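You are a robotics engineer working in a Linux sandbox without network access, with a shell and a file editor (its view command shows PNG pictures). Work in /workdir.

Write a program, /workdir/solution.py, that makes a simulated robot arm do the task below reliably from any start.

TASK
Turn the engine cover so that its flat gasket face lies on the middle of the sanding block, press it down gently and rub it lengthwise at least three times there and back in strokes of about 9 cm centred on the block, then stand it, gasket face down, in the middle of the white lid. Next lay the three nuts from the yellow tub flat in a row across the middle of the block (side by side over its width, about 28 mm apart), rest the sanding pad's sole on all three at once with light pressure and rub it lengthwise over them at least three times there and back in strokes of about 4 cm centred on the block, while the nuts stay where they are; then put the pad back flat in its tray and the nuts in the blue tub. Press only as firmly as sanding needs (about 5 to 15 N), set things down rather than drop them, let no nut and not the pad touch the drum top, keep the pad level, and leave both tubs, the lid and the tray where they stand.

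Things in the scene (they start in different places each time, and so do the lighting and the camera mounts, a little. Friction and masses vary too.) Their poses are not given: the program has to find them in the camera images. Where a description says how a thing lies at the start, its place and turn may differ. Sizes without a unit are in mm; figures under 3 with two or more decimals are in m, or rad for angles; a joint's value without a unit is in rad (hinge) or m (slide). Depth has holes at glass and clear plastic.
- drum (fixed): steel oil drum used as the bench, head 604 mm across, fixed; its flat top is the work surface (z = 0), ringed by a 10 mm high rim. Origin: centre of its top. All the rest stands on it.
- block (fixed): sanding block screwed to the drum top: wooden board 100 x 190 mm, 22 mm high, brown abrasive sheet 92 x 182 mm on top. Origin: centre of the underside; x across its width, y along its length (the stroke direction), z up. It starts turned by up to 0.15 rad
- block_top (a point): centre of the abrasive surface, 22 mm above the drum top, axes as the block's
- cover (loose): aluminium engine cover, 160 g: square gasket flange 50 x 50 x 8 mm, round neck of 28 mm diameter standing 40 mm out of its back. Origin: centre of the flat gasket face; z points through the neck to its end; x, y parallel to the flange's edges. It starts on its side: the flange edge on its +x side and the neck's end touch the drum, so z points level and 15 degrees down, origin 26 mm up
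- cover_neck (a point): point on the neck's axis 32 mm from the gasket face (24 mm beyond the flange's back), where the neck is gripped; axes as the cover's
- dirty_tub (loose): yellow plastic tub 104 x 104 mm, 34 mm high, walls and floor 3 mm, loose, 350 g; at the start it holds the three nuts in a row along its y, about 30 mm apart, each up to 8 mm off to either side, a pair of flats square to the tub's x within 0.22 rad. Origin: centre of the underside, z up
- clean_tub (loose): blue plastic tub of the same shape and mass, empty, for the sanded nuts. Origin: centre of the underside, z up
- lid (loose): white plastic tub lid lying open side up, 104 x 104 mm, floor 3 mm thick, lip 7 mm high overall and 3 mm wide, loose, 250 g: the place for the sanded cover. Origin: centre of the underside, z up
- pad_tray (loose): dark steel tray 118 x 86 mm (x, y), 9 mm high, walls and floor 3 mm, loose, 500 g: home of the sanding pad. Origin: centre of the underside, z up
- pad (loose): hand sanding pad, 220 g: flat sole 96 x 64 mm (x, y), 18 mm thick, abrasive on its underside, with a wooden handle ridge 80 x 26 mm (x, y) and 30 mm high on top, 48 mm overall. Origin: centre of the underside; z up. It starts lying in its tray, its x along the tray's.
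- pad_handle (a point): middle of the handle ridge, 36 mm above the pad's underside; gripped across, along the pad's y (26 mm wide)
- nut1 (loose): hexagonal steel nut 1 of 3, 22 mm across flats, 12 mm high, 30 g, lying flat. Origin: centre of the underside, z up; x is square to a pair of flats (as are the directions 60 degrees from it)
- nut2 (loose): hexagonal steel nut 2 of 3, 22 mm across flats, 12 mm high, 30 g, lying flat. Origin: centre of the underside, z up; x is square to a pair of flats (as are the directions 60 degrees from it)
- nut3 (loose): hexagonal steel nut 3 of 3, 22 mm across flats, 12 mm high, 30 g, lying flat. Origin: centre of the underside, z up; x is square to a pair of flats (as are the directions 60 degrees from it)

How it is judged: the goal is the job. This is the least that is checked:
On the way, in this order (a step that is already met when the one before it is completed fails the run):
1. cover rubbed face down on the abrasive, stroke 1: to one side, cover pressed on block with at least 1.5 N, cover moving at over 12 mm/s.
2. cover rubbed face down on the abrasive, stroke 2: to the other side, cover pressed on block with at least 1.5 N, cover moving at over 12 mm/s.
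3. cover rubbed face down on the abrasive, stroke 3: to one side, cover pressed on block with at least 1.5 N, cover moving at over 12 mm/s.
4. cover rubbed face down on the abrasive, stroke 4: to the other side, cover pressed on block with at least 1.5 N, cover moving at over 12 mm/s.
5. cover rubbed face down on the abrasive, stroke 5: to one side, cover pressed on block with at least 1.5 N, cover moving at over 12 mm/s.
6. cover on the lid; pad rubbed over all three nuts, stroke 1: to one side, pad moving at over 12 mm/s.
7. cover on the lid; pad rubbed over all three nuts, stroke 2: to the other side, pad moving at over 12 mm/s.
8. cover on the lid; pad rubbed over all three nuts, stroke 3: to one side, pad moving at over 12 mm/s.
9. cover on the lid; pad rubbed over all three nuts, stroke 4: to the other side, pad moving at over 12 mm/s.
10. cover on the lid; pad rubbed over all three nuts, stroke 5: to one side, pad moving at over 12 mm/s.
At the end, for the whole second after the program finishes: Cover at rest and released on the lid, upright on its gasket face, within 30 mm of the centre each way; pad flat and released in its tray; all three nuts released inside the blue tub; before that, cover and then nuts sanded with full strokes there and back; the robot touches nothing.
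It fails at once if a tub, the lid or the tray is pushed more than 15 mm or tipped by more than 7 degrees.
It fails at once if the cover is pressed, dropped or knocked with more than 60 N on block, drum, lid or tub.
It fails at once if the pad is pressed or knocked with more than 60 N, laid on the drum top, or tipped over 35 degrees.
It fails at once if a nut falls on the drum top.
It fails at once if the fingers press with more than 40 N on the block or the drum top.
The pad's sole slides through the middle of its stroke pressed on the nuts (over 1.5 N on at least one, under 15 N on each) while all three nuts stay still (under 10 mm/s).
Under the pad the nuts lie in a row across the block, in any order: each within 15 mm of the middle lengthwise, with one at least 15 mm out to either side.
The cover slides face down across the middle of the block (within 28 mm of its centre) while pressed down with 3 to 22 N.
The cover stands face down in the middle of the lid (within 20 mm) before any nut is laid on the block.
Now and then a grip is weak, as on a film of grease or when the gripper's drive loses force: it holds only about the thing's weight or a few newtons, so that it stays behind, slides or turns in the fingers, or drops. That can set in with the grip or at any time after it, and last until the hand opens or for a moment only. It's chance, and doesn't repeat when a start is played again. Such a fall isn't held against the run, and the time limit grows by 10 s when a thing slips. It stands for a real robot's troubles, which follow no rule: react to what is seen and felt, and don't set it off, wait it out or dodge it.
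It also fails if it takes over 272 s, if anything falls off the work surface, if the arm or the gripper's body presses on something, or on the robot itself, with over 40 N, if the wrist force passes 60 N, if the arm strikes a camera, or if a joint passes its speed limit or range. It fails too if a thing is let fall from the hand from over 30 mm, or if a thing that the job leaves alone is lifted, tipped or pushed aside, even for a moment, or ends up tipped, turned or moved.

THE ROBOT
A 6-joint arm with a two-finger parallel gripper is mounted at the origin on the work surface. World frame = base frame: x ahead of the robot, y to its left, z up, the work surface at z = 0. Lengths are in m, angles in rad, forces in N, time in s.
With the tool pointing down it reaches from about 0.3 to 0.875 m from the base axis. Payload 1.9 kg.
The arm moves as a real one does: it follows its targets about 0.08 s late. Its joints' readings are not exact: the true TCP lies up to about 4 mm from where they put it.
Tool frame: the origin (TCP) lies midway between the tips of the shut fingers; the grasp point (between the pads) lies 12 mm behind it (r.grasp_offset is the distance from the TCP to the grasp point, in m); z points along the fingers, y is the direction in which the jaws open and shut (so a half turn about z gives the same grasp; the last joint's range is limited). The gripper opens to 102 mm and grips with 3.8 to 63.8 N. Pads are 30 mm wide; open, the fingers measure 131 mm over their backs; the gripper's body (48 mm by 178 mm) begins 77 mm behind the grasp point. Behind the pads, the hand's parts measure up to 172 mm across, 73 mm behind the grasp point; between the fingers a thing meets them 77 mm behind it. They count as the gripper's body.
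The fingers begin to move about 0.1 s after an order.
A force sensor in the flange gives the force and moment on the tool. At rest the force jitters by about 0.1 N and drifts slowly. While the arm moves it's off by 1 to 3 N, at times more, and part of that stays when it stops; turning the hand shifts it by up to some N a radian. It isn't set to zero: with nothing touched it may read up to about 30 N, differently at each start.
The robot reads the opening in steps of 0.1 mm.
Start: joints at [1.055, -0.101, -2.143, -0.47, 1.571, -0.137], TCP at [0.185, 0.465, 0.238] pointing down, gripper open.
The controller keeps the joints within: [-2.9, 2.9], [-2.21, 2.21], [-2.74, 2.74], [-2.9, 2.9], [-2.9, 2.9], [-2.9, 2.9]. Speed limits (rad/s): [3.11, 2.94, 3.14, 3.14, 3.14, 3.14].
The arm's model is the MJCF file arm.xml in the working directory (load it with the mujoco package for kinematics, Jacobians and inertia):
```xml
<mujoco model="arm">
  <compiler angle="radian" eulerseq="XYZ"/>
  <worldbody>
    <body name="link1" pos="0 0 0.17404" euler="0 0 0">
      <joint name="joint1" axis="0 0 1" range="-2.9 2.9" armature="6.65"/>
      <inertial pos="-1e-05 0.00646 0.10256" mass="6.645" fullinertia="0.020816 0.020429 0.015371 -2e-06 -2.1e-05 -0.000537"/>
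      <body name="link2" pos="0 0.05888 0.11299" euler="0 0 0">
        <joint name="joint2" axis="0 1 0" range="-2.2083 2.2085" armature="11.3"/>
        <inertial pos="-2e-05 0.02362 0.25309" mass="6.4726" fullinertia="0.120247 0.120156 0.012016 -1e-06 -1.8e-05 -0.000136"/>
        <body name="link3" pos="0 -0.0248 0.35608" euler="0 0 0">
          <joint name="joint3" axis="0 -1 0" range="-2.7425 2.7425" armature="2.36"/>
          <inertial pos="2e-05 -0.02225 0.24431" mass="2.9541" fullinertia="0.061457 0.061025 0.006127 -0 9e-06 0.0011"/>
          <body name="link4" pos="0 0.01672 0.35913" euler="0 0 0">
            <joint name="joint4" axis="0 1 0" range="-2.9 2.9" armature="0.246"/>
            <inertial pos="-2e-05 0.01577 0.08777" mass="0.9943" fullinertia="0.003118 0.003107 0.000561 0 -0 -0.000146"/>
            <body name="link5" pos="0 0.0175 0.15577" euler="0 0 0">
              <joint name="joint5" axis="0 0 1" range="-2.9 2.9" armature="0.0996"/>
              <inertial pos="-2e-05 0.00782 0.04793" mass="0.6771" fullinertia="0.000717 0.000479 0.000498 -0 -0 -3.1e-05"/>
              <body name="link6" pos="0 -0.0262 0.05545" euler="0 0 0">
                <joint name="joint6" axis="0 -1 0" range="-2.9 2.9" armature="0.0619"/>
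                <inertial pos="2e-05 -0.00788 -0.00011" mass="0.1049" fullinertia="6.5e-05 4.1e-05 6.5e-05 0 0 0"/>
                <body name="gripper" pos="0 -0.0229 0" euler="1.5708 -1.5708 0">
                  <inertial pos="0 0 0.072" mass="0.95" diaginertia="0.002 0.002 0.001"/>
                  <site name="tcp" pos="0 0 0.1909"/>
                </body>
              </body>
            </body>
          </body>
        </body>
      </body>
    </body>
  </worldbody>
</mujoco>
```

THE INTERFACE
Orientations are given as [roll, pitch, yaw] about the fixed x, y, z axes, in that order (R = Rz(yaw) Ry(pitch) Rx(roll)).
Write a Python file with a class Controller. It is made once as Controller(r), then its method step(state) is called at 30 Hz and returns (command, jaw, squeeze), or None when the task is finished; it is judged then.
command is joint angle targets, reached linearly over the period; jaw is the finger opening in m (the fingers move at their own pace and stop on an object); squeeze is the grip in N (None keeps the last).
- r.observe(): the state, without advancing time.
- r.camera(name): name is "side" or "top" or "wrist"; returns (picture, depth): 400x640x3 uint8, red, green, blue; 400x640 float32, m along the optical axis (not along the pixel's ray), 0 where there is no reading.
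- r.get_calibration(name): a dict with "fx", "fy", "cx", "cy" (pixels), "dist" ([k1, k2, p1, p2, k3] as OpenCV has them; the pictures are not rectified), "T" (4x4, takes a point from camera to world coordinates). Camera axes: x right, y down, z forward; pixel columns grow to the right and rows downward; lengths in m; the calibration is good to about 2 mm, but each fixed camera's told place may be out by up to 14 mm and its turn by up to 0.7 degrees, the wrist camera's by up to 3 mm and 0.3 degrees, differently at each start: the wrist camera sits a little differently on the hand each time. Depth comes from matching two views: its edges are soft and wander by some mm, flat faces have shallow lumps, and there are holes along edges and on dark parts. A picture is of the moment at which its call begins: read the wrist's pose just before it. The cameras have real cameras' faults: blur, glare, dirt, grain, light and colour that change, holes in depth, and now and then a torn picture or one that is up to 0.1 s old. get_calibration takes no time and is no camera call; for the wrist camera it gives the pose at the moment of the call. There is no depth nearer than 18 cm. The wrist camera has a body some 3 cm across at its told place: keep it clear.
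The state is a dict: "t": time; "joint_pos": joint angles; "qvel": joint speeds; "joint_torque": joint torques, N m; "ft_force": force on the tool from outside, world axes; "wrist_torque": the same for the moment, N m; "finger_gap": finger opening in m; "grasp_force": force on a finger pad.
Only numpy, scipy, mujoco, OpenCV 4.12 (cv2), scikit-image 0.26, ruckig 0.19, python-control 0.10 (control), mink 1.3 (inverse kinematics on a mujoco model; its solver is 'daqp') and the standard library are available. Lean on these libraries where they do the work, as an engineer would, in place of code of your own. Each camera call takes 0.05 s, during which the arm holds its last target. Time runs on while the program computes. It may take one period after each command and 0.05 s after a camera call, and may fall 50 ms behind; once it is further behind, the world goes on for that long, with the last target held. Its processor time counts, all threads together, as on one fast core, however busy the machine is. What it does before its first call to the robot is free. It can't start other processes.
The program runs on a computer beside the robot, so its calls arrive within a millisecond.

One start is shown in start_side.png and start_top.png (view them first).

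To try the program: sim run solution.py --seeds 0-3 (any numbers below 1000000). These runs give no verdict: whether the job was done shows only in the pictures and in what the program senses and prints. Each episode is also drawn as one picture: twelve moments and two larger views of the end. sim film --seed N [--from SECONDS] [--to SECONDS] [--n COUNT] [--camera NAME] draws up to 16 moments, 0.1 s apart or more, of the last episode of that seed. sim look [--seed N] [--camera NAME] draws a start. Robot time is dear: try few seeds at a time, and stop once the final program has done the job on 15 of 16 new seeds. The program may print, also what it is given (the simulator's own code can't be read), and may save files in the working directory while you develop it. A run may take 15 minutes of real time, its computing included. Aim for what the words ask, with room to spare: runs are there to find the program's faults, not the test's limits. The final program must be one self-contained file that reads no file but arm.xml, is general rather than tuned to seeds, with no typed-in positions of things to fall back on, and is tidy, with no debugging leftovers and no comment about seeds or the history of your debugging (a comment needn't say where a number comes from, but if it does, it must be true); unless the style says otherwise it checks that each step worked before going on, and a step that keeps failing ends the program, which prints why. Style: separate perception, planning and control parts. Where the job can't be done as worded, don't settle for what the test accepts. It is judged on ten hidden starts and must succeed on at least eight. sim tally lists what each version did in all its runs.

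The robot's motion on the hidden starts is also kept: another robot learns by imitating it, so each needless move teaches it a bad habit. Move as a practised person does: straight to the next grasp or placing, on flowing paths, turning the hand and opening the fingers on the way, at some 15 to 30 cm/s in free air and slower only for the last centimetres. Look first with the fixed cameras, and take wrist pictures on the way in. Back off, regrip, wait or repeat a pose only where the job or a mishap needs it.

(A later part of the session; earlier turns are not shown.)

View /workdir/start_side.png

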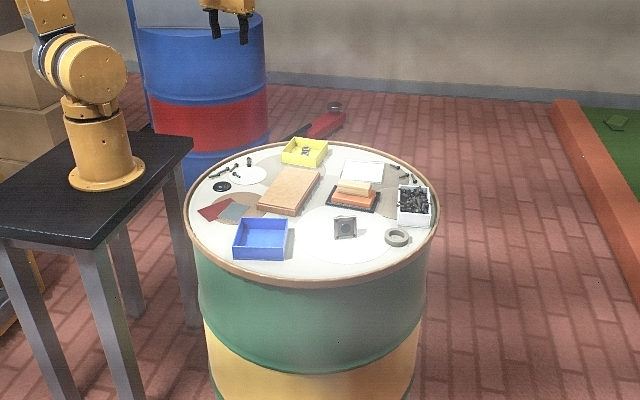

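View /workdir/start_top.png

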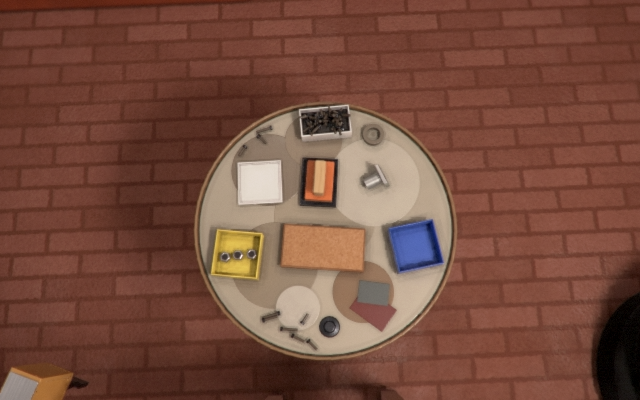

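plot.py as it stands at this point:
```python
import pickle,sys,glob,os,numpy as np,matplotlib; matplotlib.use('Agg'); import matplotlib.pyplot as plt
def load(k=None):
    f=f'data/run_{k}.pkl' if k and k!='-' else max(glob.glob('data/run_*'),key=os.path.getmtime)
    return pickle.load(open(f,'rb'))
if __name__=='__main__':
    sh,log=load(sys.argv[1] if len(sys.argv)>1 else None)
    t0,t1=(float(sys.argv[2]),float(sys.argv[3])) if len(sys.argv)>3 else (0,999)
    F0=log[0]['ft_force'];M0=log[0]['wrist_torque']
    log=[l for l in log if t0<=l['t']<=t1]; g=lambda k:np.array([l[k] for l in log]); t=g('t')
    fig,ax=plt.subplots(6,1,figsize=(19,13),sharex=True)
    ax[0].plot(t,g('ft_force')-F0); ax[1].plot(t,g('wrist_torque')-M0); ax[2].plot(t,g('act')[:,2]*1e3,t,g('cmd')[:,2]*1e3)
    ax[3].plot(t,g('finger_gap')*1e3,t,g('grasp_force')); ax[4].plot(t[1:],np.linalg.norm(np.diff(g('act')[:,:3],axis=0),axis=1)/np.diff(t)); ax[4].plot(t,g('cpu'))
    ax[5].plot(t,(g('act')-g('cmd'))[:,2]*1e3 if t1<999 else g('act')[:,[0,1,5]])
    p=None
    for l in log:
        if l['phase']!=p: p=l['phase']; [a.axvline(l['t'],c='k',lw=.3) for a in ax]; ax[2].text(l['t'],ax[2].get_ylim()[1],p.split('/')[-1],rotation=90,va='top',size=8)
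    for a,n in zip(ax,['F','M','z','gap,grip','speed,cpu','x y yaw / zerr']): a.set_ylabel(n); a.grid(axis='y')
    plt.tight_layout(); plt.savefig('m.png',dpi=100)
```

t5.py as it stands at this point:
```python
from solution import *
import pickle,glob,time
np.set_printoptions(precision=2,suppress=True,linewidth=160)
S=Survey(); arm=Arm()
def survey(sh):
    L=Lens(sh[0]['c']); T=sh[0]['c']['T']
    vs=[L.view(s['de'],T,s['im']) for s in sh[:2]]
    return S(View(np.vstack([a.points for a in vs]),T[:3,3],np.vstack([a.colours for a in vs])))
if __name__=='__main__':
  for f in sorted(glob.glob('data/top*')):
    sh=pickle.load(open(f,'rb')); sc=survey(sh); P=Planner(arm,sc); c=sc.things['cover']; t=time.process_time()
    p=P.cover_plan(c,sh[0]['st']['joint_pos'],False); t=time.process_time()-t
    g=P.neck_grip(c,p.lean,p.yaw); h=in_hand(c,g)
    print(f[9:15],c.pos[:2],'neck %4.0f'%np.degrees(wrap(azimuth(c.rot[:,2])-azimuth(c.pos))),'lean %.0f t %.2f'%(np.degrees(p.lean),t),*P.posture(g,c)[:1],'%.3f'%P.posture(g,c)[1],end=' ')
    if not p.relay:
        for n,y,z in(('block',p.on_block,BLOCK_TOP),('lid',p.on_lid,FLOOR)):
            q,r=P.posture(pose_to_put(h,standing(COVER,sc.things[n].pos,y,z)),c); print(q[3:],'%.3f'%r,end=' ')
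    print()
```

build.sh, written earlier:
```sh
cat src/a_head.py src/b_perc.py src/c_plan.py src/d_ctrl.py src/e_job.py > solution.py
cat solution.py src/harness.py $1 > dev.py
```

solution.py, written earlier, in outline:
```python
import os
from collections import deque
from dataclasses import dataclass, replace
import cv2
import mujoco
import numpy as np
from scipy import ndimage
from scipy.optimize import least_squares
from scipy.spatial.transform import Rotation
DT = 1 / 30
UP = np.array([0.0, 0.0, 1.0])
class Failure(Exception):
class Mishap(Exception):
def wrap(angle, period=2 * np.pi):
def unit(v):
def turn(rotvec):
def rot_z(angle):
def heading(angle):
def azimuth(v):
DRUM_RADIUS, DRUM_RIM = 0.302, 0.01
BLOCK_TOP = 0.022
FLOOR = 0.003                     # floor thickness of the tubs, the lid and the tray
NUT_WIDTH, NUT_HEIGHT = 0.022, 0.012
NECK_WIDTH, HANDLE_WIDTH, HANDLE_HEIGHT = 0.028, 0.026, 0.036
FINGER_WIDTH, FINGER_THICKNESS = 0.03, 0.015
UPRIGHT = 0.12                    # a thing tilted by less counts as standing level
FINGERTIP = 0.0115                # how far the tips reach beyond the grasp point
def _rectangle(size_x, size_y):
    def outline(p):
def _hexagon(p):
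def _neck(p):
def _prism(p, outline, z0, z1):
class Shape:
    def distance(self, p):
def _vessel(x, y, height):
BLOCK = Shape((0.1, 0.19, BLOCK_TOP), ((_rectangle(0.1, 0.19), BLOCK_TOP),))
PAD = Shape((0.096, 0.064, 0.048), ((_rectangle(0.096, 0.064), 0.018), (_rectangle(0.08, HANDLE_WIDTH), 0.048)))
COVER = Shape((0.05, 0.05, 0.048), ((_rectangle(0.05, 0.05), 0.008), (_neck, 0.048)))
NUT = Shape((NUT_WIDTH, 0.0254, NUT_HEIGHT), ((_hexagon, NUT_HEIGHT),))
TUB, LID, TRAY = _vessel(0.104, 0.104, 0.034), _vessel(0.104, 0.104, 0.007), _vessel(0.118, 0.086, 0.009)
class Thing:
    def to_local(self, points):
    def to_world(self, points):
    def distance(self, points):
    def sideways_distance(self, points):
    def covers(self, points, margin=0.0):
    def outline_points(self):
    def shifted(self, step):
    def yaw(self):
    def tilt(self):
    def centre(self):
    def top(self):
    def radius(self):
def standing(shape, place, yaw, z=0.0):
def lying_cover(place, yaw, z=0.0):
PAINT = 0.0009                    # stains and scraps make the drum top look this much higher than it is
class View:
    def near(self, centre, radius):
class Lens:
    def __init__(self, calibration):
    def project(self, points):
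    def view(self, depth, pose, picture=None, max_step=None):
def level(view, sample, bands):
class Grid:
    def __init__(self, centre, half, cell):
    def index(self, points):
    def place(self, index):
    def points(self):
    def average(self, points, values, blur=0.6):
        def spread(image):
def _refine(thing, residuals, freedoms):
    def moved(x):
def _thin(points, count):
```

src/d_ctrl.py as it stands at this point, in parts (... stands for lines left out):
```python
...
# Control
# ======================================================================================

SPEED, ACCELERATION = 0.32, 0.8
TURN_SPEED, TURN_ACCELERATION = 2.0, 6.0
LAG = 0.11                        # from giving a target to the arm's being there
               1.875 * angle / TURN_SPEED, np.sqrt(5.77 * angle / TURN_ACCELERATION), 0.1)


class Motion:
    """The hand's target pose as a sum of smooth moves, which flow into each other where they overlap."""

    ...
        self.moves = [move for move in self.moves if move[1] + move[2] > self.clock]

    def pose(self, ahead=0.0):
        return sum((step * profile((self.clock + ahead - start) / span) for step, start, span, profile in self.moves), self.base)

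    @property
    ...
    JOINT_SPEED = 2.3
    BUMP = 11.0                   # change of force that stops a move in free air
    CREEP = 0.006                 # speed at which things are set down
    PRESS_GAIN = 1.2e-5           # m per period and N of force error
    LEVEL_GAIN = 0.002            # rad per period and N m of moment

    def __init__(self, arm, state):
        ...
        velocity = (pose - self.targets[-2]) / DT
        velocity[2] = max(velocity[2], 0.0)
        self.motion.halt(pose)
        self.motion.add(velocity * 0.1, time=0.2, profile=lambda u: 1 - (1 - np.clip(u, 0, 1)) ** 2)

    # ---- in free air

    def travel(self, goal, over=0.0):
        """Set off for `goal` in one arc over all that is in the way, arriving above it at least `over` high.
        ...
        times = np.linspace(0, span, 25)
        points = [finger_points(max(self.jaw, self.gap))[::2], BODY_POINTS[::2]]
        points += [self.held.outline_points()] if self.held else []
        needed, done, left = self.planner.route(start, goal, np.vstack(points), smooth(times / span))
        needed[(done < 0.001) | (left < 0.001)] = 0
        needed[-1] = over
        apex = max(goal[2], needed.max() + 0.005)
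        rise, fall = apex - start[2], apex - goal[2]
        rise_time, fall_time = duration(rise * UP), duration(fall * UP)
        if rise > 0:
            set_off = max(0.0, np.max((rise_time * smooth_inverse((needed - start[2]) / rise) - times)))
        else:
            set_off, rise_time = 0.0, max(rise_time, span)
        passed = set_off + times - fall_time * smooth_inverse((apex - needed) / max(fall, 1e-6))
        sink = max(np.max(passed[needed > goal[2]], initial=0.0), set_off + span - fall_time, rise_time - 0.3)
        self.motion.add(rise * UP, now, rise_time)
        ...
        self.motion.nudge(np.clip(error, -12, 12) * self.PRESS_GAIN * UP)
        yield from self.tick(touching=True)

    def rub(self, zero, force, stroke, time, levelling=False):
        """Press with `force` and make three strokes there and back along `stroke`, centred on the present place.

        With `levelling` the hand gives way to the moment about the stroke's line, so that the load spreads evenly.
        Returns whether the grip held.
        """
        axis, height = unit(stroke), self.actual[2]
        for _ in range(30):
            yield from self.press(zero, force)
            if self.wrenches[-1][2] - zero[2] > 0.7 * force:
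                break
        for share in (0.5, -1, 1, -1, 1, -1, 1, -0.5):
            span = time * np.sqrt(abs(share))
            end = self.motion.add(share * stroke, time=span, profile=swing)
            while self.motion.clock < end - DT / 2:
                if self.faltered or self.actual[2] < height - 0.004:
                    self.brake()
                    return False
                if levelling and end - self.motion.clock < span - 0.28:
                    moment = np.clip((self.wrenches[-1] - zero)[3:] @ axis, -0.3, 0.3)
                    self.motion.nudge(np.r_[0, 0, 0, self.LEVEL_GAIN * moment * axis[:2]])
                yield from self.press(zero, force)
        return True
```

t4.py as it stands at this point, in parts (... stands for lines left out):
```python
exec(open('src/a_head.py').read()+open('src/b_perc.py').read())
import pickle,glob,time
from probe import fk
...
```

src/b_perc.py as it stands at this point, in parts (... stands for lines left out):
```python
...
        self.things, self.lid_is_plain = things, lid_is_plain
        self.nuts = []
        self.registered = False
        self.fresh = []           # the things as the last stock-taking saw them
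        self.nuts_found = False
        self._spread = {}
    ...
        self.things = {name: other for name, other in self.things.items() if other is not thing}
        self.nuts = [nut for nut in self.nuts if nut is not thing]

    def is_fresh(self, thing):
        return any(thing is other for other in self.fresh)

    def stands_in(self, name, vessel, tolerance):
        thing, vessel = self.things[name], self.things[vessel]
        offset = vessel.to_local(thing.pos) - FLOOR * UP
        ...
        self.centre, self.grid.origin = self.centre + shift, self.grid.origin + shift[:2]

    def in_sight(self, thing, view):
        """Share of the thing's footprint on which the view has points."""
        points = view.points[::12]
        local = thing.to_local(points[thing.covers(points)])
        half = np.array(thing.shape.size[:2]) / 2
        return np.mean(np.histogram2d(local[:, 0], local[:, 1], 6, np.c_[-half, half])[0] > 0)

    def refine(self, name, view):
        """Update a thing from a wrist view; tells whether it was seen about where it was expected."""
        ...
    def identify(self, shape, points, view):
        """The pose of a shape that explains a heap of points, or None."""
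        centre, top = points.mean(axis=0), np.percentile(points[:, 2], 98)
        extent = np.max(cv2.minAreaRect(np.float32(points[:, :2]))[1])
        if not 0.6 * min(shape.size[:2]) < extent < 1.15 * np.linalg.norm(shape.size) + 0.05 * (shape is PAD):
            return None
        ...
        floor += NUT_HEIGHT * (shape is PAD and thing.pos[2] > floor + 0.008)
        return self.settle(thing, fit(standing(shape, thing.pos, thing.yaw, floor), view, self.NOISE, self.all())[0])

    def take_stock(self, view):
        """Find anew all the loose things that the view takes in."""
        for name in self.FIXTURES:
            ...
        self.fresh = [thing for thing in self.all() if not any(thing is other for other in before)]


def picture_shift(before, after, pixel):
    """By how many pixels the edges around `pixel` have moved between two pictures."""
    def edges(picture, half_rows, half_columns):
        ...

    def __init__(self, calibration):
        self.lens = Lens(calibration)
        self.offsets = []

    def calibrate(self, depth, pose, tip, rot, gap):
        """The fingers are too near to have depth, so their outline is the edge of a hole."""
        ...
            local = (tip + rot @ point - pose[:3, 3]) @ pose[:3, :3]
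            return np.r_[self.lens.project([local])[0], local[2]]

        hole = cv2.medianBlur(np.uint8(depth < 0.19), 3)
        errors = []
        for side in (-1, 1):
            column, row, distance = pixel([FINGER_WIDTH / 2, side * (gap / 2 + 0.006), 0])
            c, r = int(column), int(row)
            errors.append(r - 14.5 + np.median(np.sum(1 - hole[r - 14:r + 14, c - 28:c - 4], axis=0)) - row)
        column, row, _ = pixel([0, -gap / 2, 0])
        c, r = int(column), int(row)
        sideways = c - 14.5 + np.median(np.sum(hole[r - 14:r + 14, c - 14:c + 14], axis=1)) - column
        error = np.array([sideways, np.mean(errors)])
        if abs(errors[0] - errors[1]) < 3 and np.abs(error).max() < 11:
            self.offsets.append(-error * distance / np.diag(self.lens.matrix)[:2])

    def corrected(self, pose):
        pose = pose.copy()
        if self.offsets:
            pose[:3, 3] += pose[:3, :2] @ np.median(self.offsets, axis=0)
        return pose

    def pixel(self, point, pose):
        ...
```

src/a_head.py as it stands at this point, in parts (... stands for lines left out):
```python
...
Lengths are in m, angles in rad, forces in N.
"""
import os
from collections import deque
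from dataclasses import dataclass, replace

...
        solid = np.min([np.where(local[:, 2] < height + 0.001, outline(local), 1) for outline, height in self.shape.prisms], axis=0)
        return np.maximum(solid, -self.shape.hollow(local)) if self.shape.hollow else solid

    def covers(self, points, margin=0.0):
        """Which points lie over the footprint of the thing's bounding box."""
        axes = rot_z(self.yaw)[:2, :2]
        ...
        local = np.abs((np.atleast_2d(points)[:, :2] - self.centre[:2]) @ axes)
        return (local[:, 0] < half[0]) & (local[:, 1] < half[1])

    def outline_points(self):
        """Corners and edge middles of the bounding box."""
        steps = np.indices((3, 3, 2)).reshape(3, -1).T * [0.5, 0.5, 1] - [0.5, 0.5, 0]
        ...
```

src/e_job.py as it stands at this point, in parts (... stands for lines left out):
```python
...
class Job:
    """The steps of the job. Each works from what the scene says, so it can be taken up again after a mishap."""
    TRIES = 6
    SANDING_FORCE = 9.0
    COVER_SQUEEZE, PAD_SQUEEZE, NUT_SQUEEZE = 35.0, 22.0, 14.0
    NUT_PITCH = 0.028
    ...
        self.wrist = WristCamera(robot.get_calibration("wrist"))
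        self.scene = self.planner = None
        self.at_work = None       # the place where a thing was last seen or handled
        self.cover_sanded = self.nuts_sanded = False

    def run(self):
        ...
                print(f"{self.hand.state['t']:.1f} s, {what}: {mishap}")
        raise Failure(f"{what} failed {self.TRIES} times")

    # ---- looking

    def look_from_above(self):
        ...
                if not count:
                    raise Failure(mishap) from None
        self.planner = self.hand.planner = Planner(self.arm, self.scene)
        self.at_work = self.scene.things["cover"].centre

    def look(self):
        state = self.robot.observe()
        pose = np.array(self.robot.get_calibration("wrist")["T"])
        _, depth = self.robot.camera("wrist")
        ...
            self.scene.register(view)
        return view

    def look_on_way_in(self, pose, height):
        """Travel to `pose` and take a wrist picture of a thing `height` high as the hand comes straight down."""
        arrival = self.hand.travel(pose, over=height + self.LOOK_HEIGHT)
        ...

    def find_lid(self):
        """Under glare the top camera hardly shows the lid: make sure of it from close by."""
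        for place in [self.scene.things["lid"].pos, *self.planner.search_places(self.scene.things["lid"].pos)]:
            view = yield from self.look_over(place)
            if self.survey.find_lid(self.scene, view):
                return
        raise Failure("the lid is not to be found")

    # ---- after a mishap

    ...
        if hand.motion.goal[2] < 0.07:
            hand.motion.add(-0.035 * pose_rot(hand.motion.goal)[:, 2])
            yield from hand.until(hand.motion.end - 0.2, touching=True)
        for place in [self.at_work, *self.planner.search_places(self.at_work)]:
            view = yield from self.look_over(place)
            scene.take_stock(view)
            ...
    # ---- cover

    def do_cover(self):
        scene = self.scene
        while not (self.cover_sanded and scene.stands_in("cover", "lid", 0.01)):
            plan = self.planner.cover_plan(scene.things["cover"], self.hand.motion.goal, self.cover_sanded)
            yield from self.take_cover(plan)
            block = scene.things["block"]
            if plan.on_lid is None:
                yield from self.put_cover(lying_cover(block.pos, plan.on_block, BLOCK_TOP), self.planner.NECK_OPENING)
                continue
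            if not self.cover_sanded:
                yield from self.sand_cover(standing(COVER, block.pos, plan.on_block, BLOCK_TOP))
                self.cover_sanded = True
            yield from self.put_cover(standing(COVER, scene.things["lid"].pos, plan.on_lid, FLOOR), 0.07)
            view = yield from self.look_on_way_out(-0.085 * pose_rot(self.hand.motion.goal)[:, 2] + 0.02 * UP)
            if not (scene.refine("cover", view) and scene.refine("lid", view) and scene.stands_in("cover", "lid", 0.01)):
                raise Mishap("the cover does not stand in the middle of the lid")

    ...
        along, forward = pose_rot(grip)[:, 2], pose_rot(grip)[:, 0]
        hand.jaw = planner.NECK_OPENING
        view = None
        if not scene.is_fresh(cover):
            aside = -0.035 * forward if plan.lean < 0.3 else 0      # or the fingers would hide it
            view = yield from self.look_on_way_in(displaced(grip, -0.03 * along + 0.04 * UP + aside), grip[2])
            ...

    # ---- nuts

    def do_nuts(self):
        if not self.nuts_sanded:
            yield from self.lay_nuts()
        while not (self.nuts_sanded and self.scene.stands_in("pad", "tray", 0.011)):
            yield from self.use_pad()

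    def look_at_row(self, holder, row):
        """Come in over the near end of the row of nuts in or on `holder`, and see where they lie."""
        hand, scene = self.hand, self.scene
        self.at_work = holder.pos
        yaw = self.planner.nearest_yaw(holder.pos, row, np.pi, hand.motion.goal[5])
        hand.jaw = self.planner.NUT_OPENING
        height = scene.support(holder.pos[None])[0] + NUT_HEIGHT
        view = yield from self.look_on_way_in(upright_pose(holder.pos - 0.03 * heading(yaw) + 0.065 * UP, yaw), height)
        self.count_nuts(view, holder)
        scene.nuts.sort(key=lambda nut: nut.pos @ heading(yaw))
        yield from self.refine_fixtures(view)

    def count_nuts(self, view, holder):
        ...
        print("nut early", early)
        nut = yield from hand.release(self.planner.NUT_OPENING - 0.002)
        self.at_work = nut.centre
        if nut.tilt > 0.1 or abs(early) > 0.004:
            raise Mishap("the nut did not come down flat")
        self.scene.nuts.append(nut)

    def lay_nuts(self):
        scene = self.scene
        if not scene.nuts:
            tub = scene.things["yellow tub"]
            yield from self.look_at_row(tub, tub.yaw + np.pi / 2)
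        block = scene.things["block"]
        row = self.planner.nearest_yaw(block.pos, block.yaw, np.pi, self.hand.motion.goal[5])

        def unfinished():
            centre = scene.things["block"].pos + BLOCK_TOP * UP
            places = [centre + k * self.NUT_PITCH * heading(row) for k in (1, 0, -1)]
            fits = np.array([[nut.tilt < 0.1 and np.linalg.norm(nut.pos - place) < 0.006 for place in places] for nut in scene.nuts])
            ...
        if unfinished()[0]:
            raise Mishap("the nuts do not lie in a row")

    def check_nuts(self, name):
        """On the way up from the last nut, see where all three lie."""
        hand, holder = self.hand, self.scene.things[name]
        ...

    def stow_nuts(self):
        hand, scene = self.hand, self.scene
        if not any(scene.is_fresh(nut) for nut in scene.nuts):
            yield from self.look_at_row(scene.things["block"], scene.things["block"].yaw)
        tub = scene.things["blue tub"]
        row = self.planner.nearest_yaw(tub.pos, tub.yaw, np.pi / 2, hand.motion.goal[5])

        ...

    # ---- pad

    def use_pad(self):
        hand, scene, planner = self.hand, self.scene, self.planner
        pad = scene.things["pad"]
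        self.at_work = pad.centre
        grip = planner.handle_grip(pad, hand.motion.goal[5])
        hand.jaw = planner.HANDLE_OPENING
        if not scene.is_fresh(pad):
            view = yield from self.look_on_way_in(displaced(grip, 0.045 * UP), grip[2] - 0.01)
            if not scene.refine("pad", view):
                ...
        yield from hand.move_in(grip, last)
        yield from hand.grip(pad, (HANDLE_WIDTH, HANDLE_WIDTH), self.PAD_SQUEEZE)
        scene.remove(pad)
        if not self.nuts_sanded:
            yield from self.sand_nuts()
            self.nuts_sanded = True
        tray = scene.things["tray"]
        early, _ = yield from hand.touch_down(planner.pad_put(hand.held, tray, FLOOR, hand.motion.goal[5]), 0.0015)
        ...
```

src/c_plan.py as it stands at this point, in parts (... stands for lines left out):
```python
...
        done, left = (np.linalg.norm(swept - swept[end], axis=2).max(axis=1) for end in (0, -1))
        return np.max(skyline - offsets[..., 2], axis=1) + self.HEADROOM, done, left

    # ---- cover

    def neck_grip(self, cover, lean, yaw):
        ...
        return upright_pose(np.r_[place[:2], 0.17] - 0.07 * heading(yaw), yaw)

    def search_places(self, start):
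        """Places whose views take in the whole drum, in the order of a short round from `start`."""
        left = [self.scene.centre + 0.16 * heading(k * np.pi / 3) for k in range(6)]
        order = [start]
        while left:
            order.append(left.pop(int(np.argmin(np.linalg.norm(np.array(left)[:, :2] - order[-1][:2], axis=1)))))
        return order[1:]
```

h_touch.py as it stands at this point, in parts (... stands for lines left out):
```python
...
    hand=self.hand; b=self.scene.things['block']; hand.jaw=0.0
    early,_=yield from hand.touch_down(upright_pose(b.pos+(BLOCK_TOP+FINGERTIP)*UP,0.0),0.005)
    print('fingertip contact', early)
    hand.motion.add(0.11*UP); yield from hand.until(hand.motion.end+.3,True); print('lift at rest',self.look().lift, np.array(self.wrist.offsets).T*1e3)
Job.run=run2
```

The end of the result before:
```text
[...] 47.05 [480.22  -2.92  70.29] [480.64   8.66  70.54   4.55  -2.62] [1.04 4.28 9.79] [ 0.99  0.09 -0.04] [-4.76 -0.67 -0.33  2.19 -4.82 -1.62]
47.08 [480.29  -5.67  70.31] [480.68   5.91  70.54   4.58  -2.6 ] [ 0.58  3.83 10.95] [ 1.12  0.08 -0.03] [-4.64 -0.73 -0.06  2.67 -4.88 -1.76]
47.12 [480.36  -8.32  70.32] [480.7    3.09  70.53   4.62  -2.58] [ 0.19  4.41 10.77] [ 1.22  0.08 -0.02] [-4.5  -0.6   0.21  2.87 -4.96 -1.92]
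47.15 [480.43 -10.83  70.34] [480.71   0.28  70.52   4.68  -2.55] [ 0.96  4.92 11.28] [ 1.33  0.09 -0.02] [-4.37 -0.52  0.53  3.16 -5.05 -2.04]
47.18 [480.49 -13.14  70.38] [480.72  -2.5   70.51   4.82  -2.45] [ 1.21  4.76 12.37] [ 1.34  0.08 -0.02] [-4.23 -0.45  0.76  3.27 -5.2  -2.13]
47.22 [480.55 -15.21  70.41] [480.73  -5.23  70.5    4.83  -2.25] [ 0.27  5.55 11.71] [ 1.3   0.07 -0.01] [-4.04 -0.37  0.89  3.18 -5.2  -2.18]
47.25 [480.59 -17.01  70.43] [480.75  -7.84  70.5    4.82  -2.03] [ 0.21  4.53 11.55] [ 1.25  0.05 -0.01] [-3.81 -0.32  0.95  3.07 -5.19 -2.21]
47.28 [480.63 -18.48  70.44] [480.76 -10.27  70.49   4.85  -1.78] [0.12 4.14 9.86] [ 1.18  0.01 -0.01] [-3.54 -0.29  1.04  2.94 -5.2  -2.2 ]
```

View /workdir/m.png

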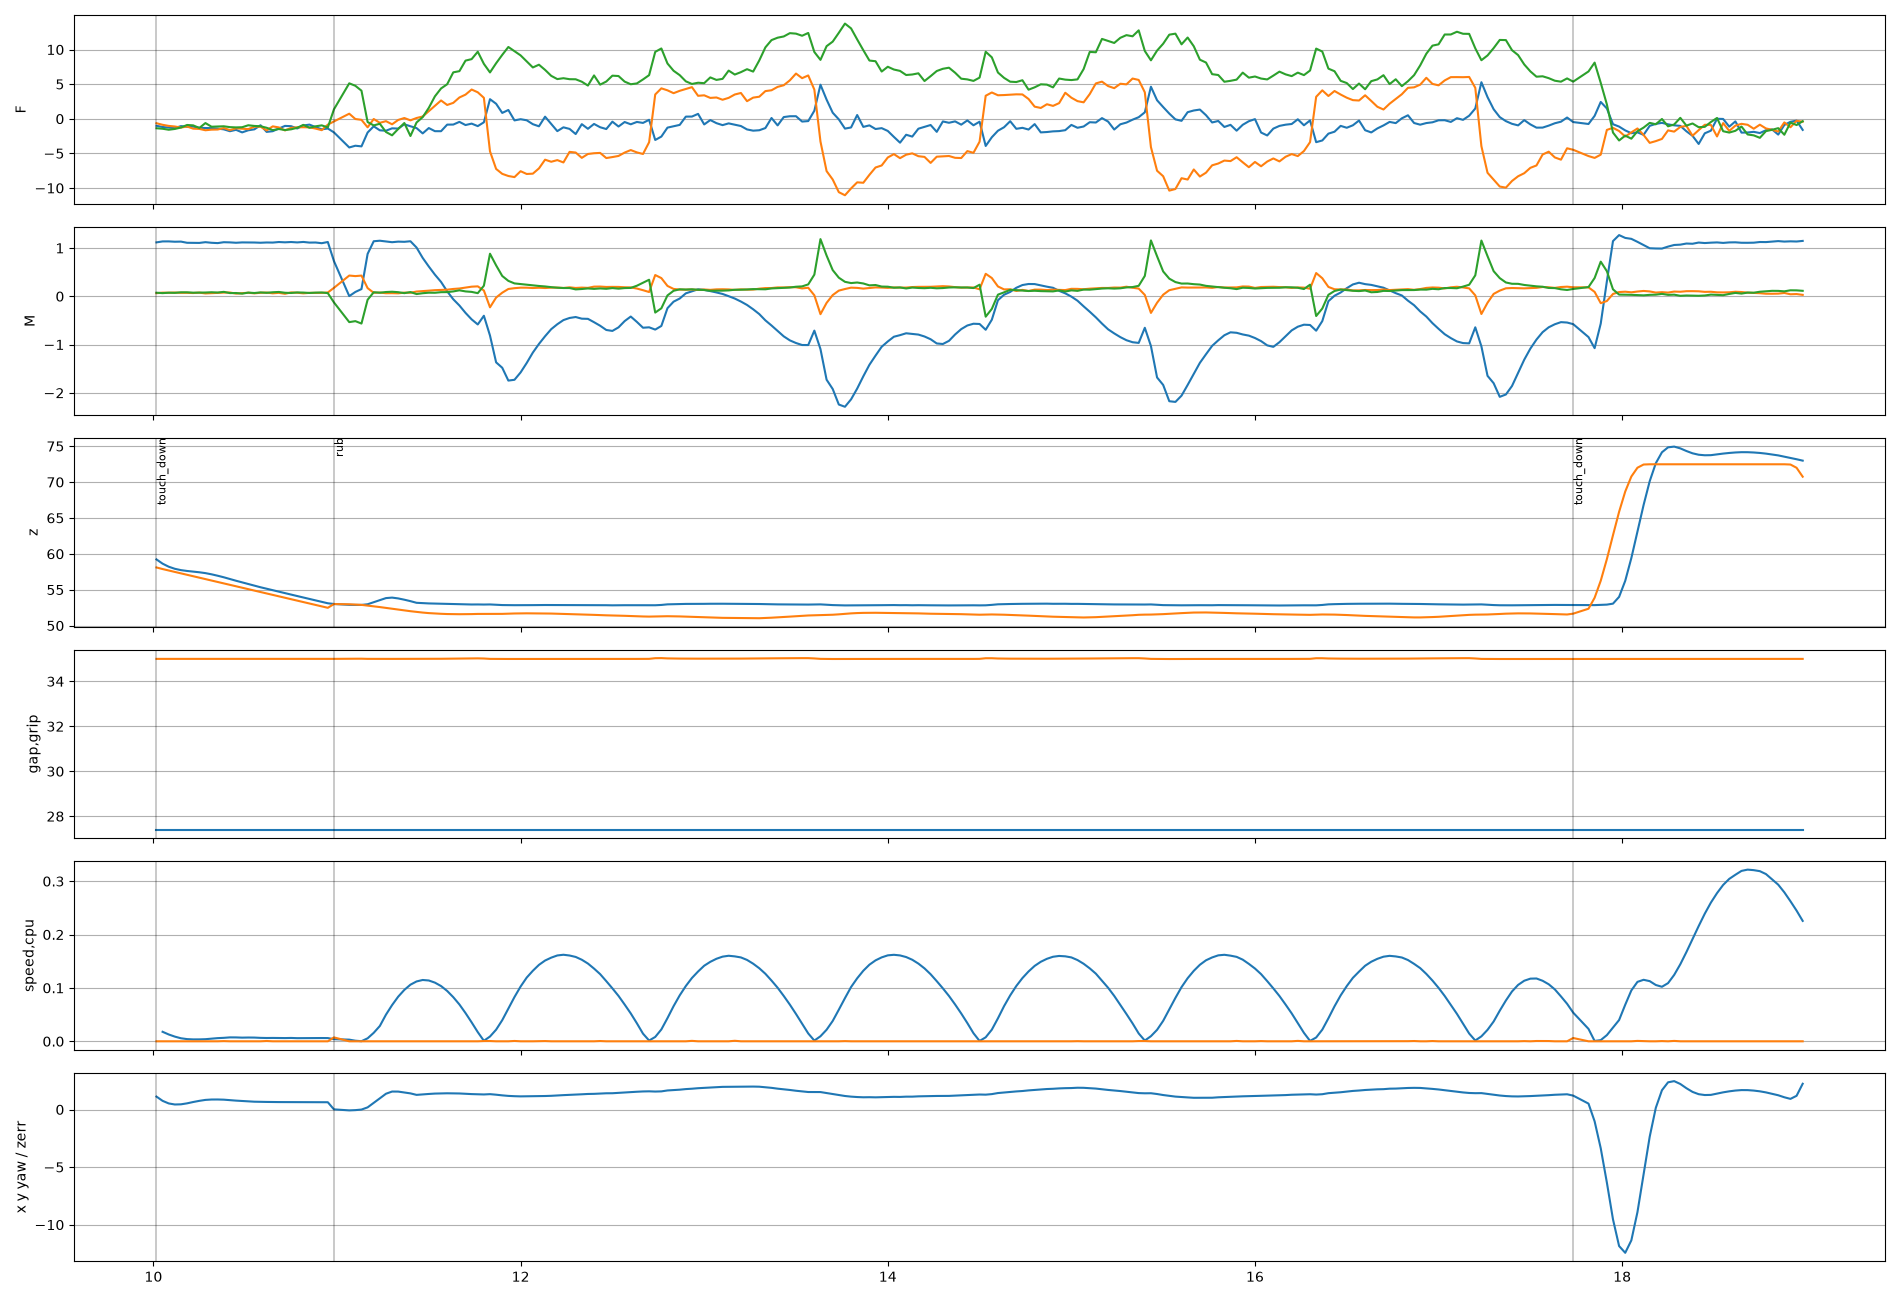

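```bash
cd /workdir; python - <<'E'
s=open('src/d_ctrl.py').read()
a=s.index('SPEED, ACCELERATION'); b=s.index('class Motion')
s=s[:a]+'''SPEED, ACCELERATION = 0.29, 0.8
TURN_SPEED, TURN_ACCELERATION = 1.8, 5.0
RAMP = 0.55                       # time to get up to speed
LAG = 0.11                        # from giving a target to the arm's being there


def smooth(time, span):
    """Share of a move done after `time`: smooth ramps, which do not set the arm swinging, and a cruise between."""
    ramp = min(RAMP, span / 2)

    def run_up(t):
        u = np.clip(t / ramp, 0, 1)
        return ramp * u ** 3 * (1 - u / 2) + np.maximum(t - ramp, 0)
    time = np.clip(time, 0, span)
    return (run_up(time) - run_up(time - span + ramp)) / (span - ramp)


def swing(time, span):
    """The same for a stroke, which turns back at its end."""
    return (1 - np.cos(np.pi * np.clip(time / span, 0, 1))) / 2


def slowing(time, span):
    """The same for coming to a stop."""
    return 1 - (1 - np.clip(time / span, 0, 1)) ** 2


def time_to(share, span):
    times = np.linspace(0, span, 101)
    return np.interp(share, smooth(times, span), times)


def duration(step):
    """Time that a smooth move by `step` takes."""
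    def time(way, speed, acceleration):
        return way / speed + RAMP if way > speed * RAMP else 2 * np.sqrt(1.5 * way / acceleration)
    return max(time(np.linalg.norm(step[:3]), SPEED, ACCELERATION), time(np.linalg.norm(step[3:]), TURN_SPEED, TURN_ACCELERATION), 0.1)


'''+s[b:]
s=s.replace("profile((self.clock + ahead - start) / span)","profile(self.clock + ahead - start, span)")
s=s.replace("self.motion.add(velocity * 0.1, time=0.2, profile=lambda u: 1 - (1 - np.clip(u, 0, 1)) ** 2)","self.motion.add(velocity * 0.15, time=0.3, profile=slowing)")
s=s.replace("smooth(times / span))","smooth(times, span))").replace("np.max((rise_time * smooth_inverse((needed - start[2]) / rise) - times))","np.max(time_to((needed - start[2]) / rise, rise_time) - times)").replace("fall_time * smooth_inverse((apex - needed) / max(fall, 1e-6))","time_to((apex - needed) / max(fall, 1e-6), fall_time)")
s=s.replace("apex = max(goal[2], needed.max() + 0.005)","apex = max(goal[2], needed.max() + 0.005, over + 0.015)")
s=s.replace("    PRESS_GAIN = 1.2e-5           # m per period and N of force error\n","    PRESS_GAIN = 1.5e-5           # m per period and N of force error\n    RELIEF = 0.00017              # lift at a stroke's end, where the thing sticks for a moment\n")
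a=s.index('    def rub('); 
s=s[:a]+'''    def rub(self, zero, force, stroke, time, levelling=False):
        """Press with `force` and make three strokes there and back along `stroke`, centred on the present place.

        With `levelling` the hand gives way to the moment about the stroke's line, so that the load spreads evenly.
        Returns whether the grip held and the force stayed on.
        """
        axis, lowest = unit(stroke), self.actual[2] - 0.004
        steady = 0
        while steady < 4:
            yield from self.press(zero, force)
            steady = steady + 1 if self.wrenches[-1][2] - zero[2] > 0.65 * force else 0
            if self.faltered or self.motion.pose()[2] < lowest:
                return False
        for share in (0.5, -1, 1, -1, 1, -1, 1, -0.5):
            span = time * np.sqrt(abs(share))
            end = self.motion.add(share * stroke, time=span, profile=swing)
            self.motion.add(self.RELIEF * UP, end - 0.2, 0.2)
            self.motion.add(-self.RELIEF * UP, end + 0.1, 0.2)
            loads = []
            while self.motion.clock < end - DT / 2:
                if self.faltered or self.actual[2] < lowest:
                    self.brake()
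                    return False
                wrench = self.wrenches[-1] - zero
                sliding = end - self.motion.clock < span - 0.3
                if sliding:
                    loads.append(wrench[2])
                if sliding and levelling:
                    self.motion.nudge(np.r_[0, 0, 0, self.LEVEL_GAIN * np.clip(wrench[3:] @ axis, -0.3, 0.3) * axis[:2]])
                yield from self.press(zero, force)
            if abs(share) == 1 and np.median(loads) < 0.5 * force:
                return False
        return True


'''
s=s.replace('''    # ---- in free air
''','''    def set_drum_height(self, height):
        """Take up a better estimate without a jump."""
        change, self.drum_height = (height - self.drum_height) * UP, height
        self.motion.nudge(-change)
        self.motion.add(change, time=0.3)

    # ---- in free air
''')
open('src/d_ctrl.py','w').write(s)

s=open('src/b_perc.py').read()
s=s.replace("np.float32(points[:, :2])","np.ascontiguousarray(points[:, :2], np.float32)")
s=s.replace('''        """Share of the thing's footprint on which the view has points."""
        points = view.points[::12]
        local = thing.to_local(points[thing.covers(points)])
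        half = np.array(thing.shape.size[:2]) / 2
        return np.mean(np.histogram2d(local[:, 0], local[:, 1], 6, np.c_[-half, half])[0] > 0)
''','''        """Share of the thing's footprint that the view shows, with nothing lying over it."""
        points = view.points[::3 if thing.shape is NUT else 12]
        points = points[thing.covers(points) & (points[:, 2] < thing.top + 0.005)]
        local, half = thing.footprint(points)
        return np.mean(np.histogram2d(local[:, 0], local[:, 1], 5, np.c_[-half, half])[0] > 0)
''')
a=s.index('    def take_stock'); b=s.index('def picture_shift')
s=s[:a]+'''    def take_stock(self, view, place):
        """Find anew the loose things in a view from over `place`; returns those that have moved and are far from it."""
        def close(thing):
            return np.linalg.norm((thing.centre - place)[:2]) < 0.08

        def better(thing):
            """A thing far off is not seen well enough to correct what was known of it."""
            same = [old for old in before if old.shape is thing.shape and np.linalg.norm(old.centre - thing.centre) < 0.005]
            return same[0] if same and not close(thing) else thing

        before, shapes = self.all(), {"pad": PAD, "cover": COVER}
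        for name, thing in list(self.things.items()):
            if self.in_sight(thing, view) > 0.65 and not self.refine(name, view) and name in shapes:
                del self.things[name]
        hidden = self.nuts = [nut for nut in self.nuts if self.in_sight(nut, view) < 0.6]
        for name, shape in shapes.items():
            if name not in self.things:
                found = next(filter(None, (self.identify(shape, heap, view) for heap in self.heaps(view))), None)
                if found:
                    self.things[name] = found
        if self.nuts_found:
            seen = self.find_nuts(view, self.centre, DRUM_RADIUS - 0.012)
            self.nuts = seen + [nut for nut in hidden if all(np.linalg.norm(nut.pos - other.pos) > 0.018 for other in seen)]
            for heap in self.heaps(view):
                found = len(self.nuts) < 3 and self.identify(NUT, heap, view)
                if found:
                    self.nuts.append(found)
        self.things = {name: better(thing) for name, thing in self.things.items()}
        self.nuts = [better(nut) for nut in self.nuts[:3]]
        changed = [thing for thing in self.all() if thing.shape in (PAD, COVER, NUT) and thing not in before]
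        self.fresh = [thing for thing in changed if close(thing)]
        return [thing for thing in changed if not close(thing)]


'''+s[b:]
s=s.replace('''    def is_fresh(self, thing):
        return any(thing is other for other in self.fresh)

''','').replace("# the things as the last stock-taking saw them","# things just seen from close by, which need no further look")
a=s.index('        hole = cv2.medianBlur'); b=s.index('    def corrected')
s=s[:a]+'''        hole = cv2.medianBlur(np.uint8(depth < 0.19), 3)
        errors = []
        for side in (-1, 1):
            column, row, distance = pixel([FINGER_WIDTH / 2, side * (gap / 2 + 0.006), 0])
            c, r = int(column), int(row)
            errors.append(r - 14.5 + np.median(np.sum(1 - hole[r - 14:r + 14, c - 28:c - 4], axis=0)) - row)
        scale = -distance / self.lens.matrix[0, 0]
        if abs(errors[0] - errors[1]) < 3 and abs(errors[0]) < 11:
            self.offsets[1].append(np.mean(errors) * scale)
        if gap > 0.065:           # else the hole beside one finger reaches to the other
            column, row, _ = pixel([0, -gap / 2, 0])
            c, r = int(column), int(row)
            error = c - 14.5 + np.median(np.sum(hole[r - 14:r + 14, c - 14:c + 14], axis=1)) - column
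            if abs(error) < 10:
                self.offsets[0].append(error * scale)

'''+s[b:]
s=s.replace("        self.offsets = []\n","        self.offsets = [], []     # measured errors of the told place, along the picture's rows and columns\n")
s=s.replace('''        if self.offsets:
            pose[:3, 3] += pose[:3, :2] @ np.median(self.offsets, axis=0)
''','''        pose[:3, 3] += pose[:3, :2] @ [np.median(offsets or [0]) for offsets in self.offsets]
''')
open('src/b_perc.py','w').write(s)

s=open('src/a_head.py').read()
a=s.index('    def covers(self'); b=s.index('    def outline_points')
s=s[:a]+'''    def footprint(self, points):
        """The points' places on the rectangle that lies under the thing's bounding box, and its half sides."""
        axes = rot_z(self.yaw)[:2, :2]
        return (np.atleast_2d(points)[:, :2] - self.centre[:2]) @ axes, np.abs(axes.T @ self.rot[:2]) @ self.shape.size / 2

    def covers(self, points, margin=0.0):
        local, half = self.footprint(points)
        return (np.abs(local[:, 0]) < half[0] + margin) & (np.abs(local[:, 1]) < half[1] + margin)

'''+s[b:]
s=s.replace("from collections import deque","from collections import Counter, deque")
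open('src/a_head.py','w').write(s)

s=open('src/e_job.py').read()
a=s.index('        self.cover_sanded = self.nuts'); b=s.index('    # ---- looking')
s=s[:a]+'''        self.lifts = [0.0]        # heights at which the wrist camera has seen the drum top
        self.neck_as_taken = None
        self.cover_sanded = self.nuts_sanded = self.nuts_seen_after = self.stowing = False

    def run(self):
        self.look_from_above()
        steps = {"finding the lid": self.find_lid, "sanding the cover": self.do_cover,
                 "sanding the nuts": self.do_nuts, "putting the nuts away": self.stow_nuts}
        mishaps = Counter()
        while True:
            try:
                if mishaps:
                    yield from self.recover()
                for what, step in steps.items():
                    yield from step()
                yield from self.hand.finish()
                return
            except Mishap as mishap:
                print(f"{self.hand.state['t']:.1f} s, {what}: {mishap}")
                mishaps[what] += 1
                if mishaps[what] == self.TRIES:
                    raise Failure(f"{what} went wrong {self.TRIES} times") from None

'''+s[b:]
a=s.index('    def look(self)'); b=s.index('    def look_on_way_in')
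s=s[:a]+'''    def wrist_depth(self):
        state = self.robot.observe()
        pose = np.array(self.robot.get_calibration("wrist")["T"])
        _, depth = self.robot.camera("wrist")
        if not self.hand.held and abs(state["finger_gap"] - self.hand.jaw) < 0.0005:
            pos, rot = self.arm.forward(state["joint_pos"])
            self.wrist.calibrate(depth, pose, pos + FINGERTIP * rot[:, 2], rot, state["finger_gap"])
        return depth, pose

    def look(self):
        view = self.scene.level(self.wrist.view(*self.wrist_depth()))
        if not self.scene.registered:
            self.scene.register(view)
        if abs(view.lift) < 0.0065 and not self.hand.held:      # more tells of a late picture
            self.lifts.append(view.lift)
            self.hand.set_drum_height(0.8 * np.median(self.lifts))
        return view

'''+s[b:]
s=s.replace('''        self.at_work = self.scene.things["cover"].centre

''','''        self.at_work = self.scene.things["cover"].centre
        self.wrist_depth()

''',1)
s=s.replace('''        for place in [self.scene.things["lid"].pos, *self.planner.search_places(self.scene.things["lid"].pos)]:
            view = yield from self.look_over(place)
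            if self.survey.find_lid(self.scene, view):
                return
        raise Failure("the lid is not to be found")
''','''        scene = self.scene
        places = self.planner.search_places(scene.things["lid"].pos)
        while not scene.lid_is_plain:
            if not places:
                raise Failure("the lid is not to be found")
            view = yield from self.look_over(places.pop(0))
            scene.lid_is_plain = self.survey.find_lid(scene, view)
''')
a=s.index('        for place in [self.at_work'); b=s.index('    # ---- cover')
s=s[:a]+'''        for place in 2 * self.planner.search_places(self.at_work):
            for thing in scene.take_stock((yield from self.look_over(place)), place):
                if thing in scene.all():
                    scene.take_stock((yield from self.look_over(thing.centre)), thing.centre)
            if not scene.missing():
                return
        raise Failure(f"the {scene.missing()} is not to be found")

'''+s[b:]
s=s.replace("not scene.is_fresh(cover)","cover not in scene.fresh").replace("not scene.is_fresh(pad)","pad not in scene.fresh").replace('"lid", 0.01)','"lid", 0.012)')
a=s.index('    def do_nuts'); b=s.index('    def look_at_row')
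s=s[:a]+'''    def do_nuts(self):
        scene = self.scene
        while not (self.nuts_sanded and scene.stands_in("pad", "tray", 0.011)):
            if not self.nuts_sanded and scene.stands_in("pad", "tray", 0.011):
                yield from self.lay_nuts()
            yield from self.use_pad(sand=not self.nuts_sanded and not self.out_of_row()[0])

    def out_of_row(self, row=None, tolerance=0.006):
        """The nuts that are not in the row across the block, and its free places from far to near along `row`."""
        block, nuts = self.scene.things["block"], self.scene.nuts
        across = heading(block.yaw if row is None else row + wrap(block.yaw - row, np.pi))
        places = [block.pos + BLOCK_TOP * UP + k * self.NUT_PITCH * across for k in (1, 0, -1)]
        there = np.array([[nut.tilt < UPRIGHT and np.linalg.norm(nut.pos - place) < tolerance for place in places] for nut in nuts])
        return ([nut for nut, found in zip(nuts, there) if not found.any()],
                [place for place, found in zip(places, there.T) if not found.any()])

'''+s[b:]
a=s.index('\n        def unfinished'); b=s.index('    def check_nuts')
s=s[:a]+'''        nuts, places = self.out_of_row(row)
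        while nuts:
            yield from self.take_nut(sorted(nuts, key=lambda nut: not block.covers(nut.centre)[0]))
            yield from self.put_nut([place + shift * heading(row) for shift in (0, 0.002, -0.002) for place in places], row)
            nuts, places = self.out_of_row(row)
            if not nuts:
                yield from self.check_nuts("block")
                if self.out_of_row()[0]:
                    raise Mishap("the nuts do not lie in a row")

'''+s[b:]
s=s.replace('''        if not any(scene.is_fresh(nut) for nut in scene.nuts):
            yield from self.look_at_row(scene.things["block"], scene.things["block"].yaw)
''','''        if not self.nuts_seen_after:
            self.nuts_seen_after = True
            yield from self.look_at_row(scene.things["block"], scene.things["block"].yaw)
        if not self.stowing and self.out_of_row(tolerance=0.011)[0]:
            self.nuts_sanded = self.nuts_seen_after = False
            raise Mishap("the nuts did not stay where they were under the pad")
        self.stowing = True
''')
s=s.replace("def use_pad(self):\n","def use_pad(self, sand):\n        \"\"\"Take the pad, rub the nuts with it if `sand`, and put it in its tray.\"\"\"\n").replace("        if not self.nuts_sanded:\n            yield from self.sand_nuts()","        if sand:\n            yield from self.sand_nuts()")
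s=s.replace("SANDING_FORCE = 9.0","SANDING_FORCE = 8.5").replace("nut.tilt > 0.1 or","nut.tilt > UPRIGHT or")
s=s.replace("            if not (scene.refine(\"cover\", view) and scene.refine(\"lid\"","            print('on lid', scene.refine('cover', view), scene.refine('lid', view), scene.things['lid'].to_local(scene.things['cover'].pos), view.lift)\n            if not (scene.refine(\"cover\", view) and scene.refine(\"lid\"")
open('src/e_job.py','w').write(s)
s=open('src/c_plan.py').read()
s=s.replace("        return order[1:]","        return order").replace("in the order of a short round from `start`","`start` first and the others in a short round")
open('src/c_plan.py','w').write(s)
E
sed -i 's/np.array(self.wrist.offsets).T\*1e3/[np.array(o)*1e3 for o in self.wrist.offsets], np.array(self.lifts)*1e3/; s/print(.fingertip contact., early)/print("fingertip contact", early+hand.drum_height)/' h_touch.py
cat > t7.py <<'E'
from solution import *
from plot import load
from t5 import survey,arm
import time
np.set_printoptions(precision=4,suppress=True,linewidth=160)
sh,log=load('326325'); sc=survey(sh); W=WristCamera(sh[2]['c'])
V=lambda s: sc.level(W.view(s['de'],s['c']['T']))
v=V(sh[2]); sc.register(v); print(sc.refine('cover',v), sc.things['cover'].pos, sc.things['cover'].rot[:,2]); c=sc.things['cover']; sc.remove(c); sc.nuts_found=True
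v=V(sh[-1]); t=time.process_time(); print(sc.take_stock(v,c.centre),time.process_time()-t); print(sc.things['cover'].pos, sc.things['cover'].rot[:,2],sc.fresh,[n.pos for n in sc.nuts])
E
sh build.sh h_touch.py; python t7.py
```

```text
True [ 0.6274 -0.2219  0.026 ] [ 0.9327  0.2513 -0.2588]
[Thing(shape=Shape(size=(0.022, 0.0254, 0.012), prisms=((<function _hexagon at 0x7f659da3fce0>, 0.012),), hollow=None), pos=array([ 0.4792, -0.2251,  0.003 ]), rot=array([[ 0.8128, -0.5826,  0.    ],
       [ 0.5826,  0.8128,  0.    ],
       [ 0.    ,  0.    ,  1.    ]])), Thing(shape=Shape(size=(0.022, 0.0254, 0.012), prisms=((<function _hexagon at 0x7f659da3fce0>, 0.012),), hollow=None), pos=array([ 0.4799, -0.194 ,  0.0037]), rot=array([[ 0.9892,  0.146 ,  0.0101],
       [-0.1462,  0.989 ,  0.0213],
       [-0.0069, -0.0225,  0.9997]]))] 0.2641664910000001
[ 0.6255 -0.2194  0.026 ] [ 0.9228  0.2854 -0.2588] [Thing(shape=Shape(size=(0.05, 0.05, 0.048), prisms=((<function _rectangle.<locals>.outline at 0x7f659da50680>, 0.008), (<function _neck at 0x7f659da3fd80>, 0.048)), hollow=None), pos=array([ 0.6255, -0.2194,  0.026 ]), rot=array([[-0.2473, -0.2954,  0.9228],
       [-0.0765,  0.9554,  0.2854],
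       [-0.9659,  0.    , -0.2588]]))] [array([ 0.4792, -0.2251,  0.003 ]), array([ 0.4799, -0.194 ,  0.0037])]
```

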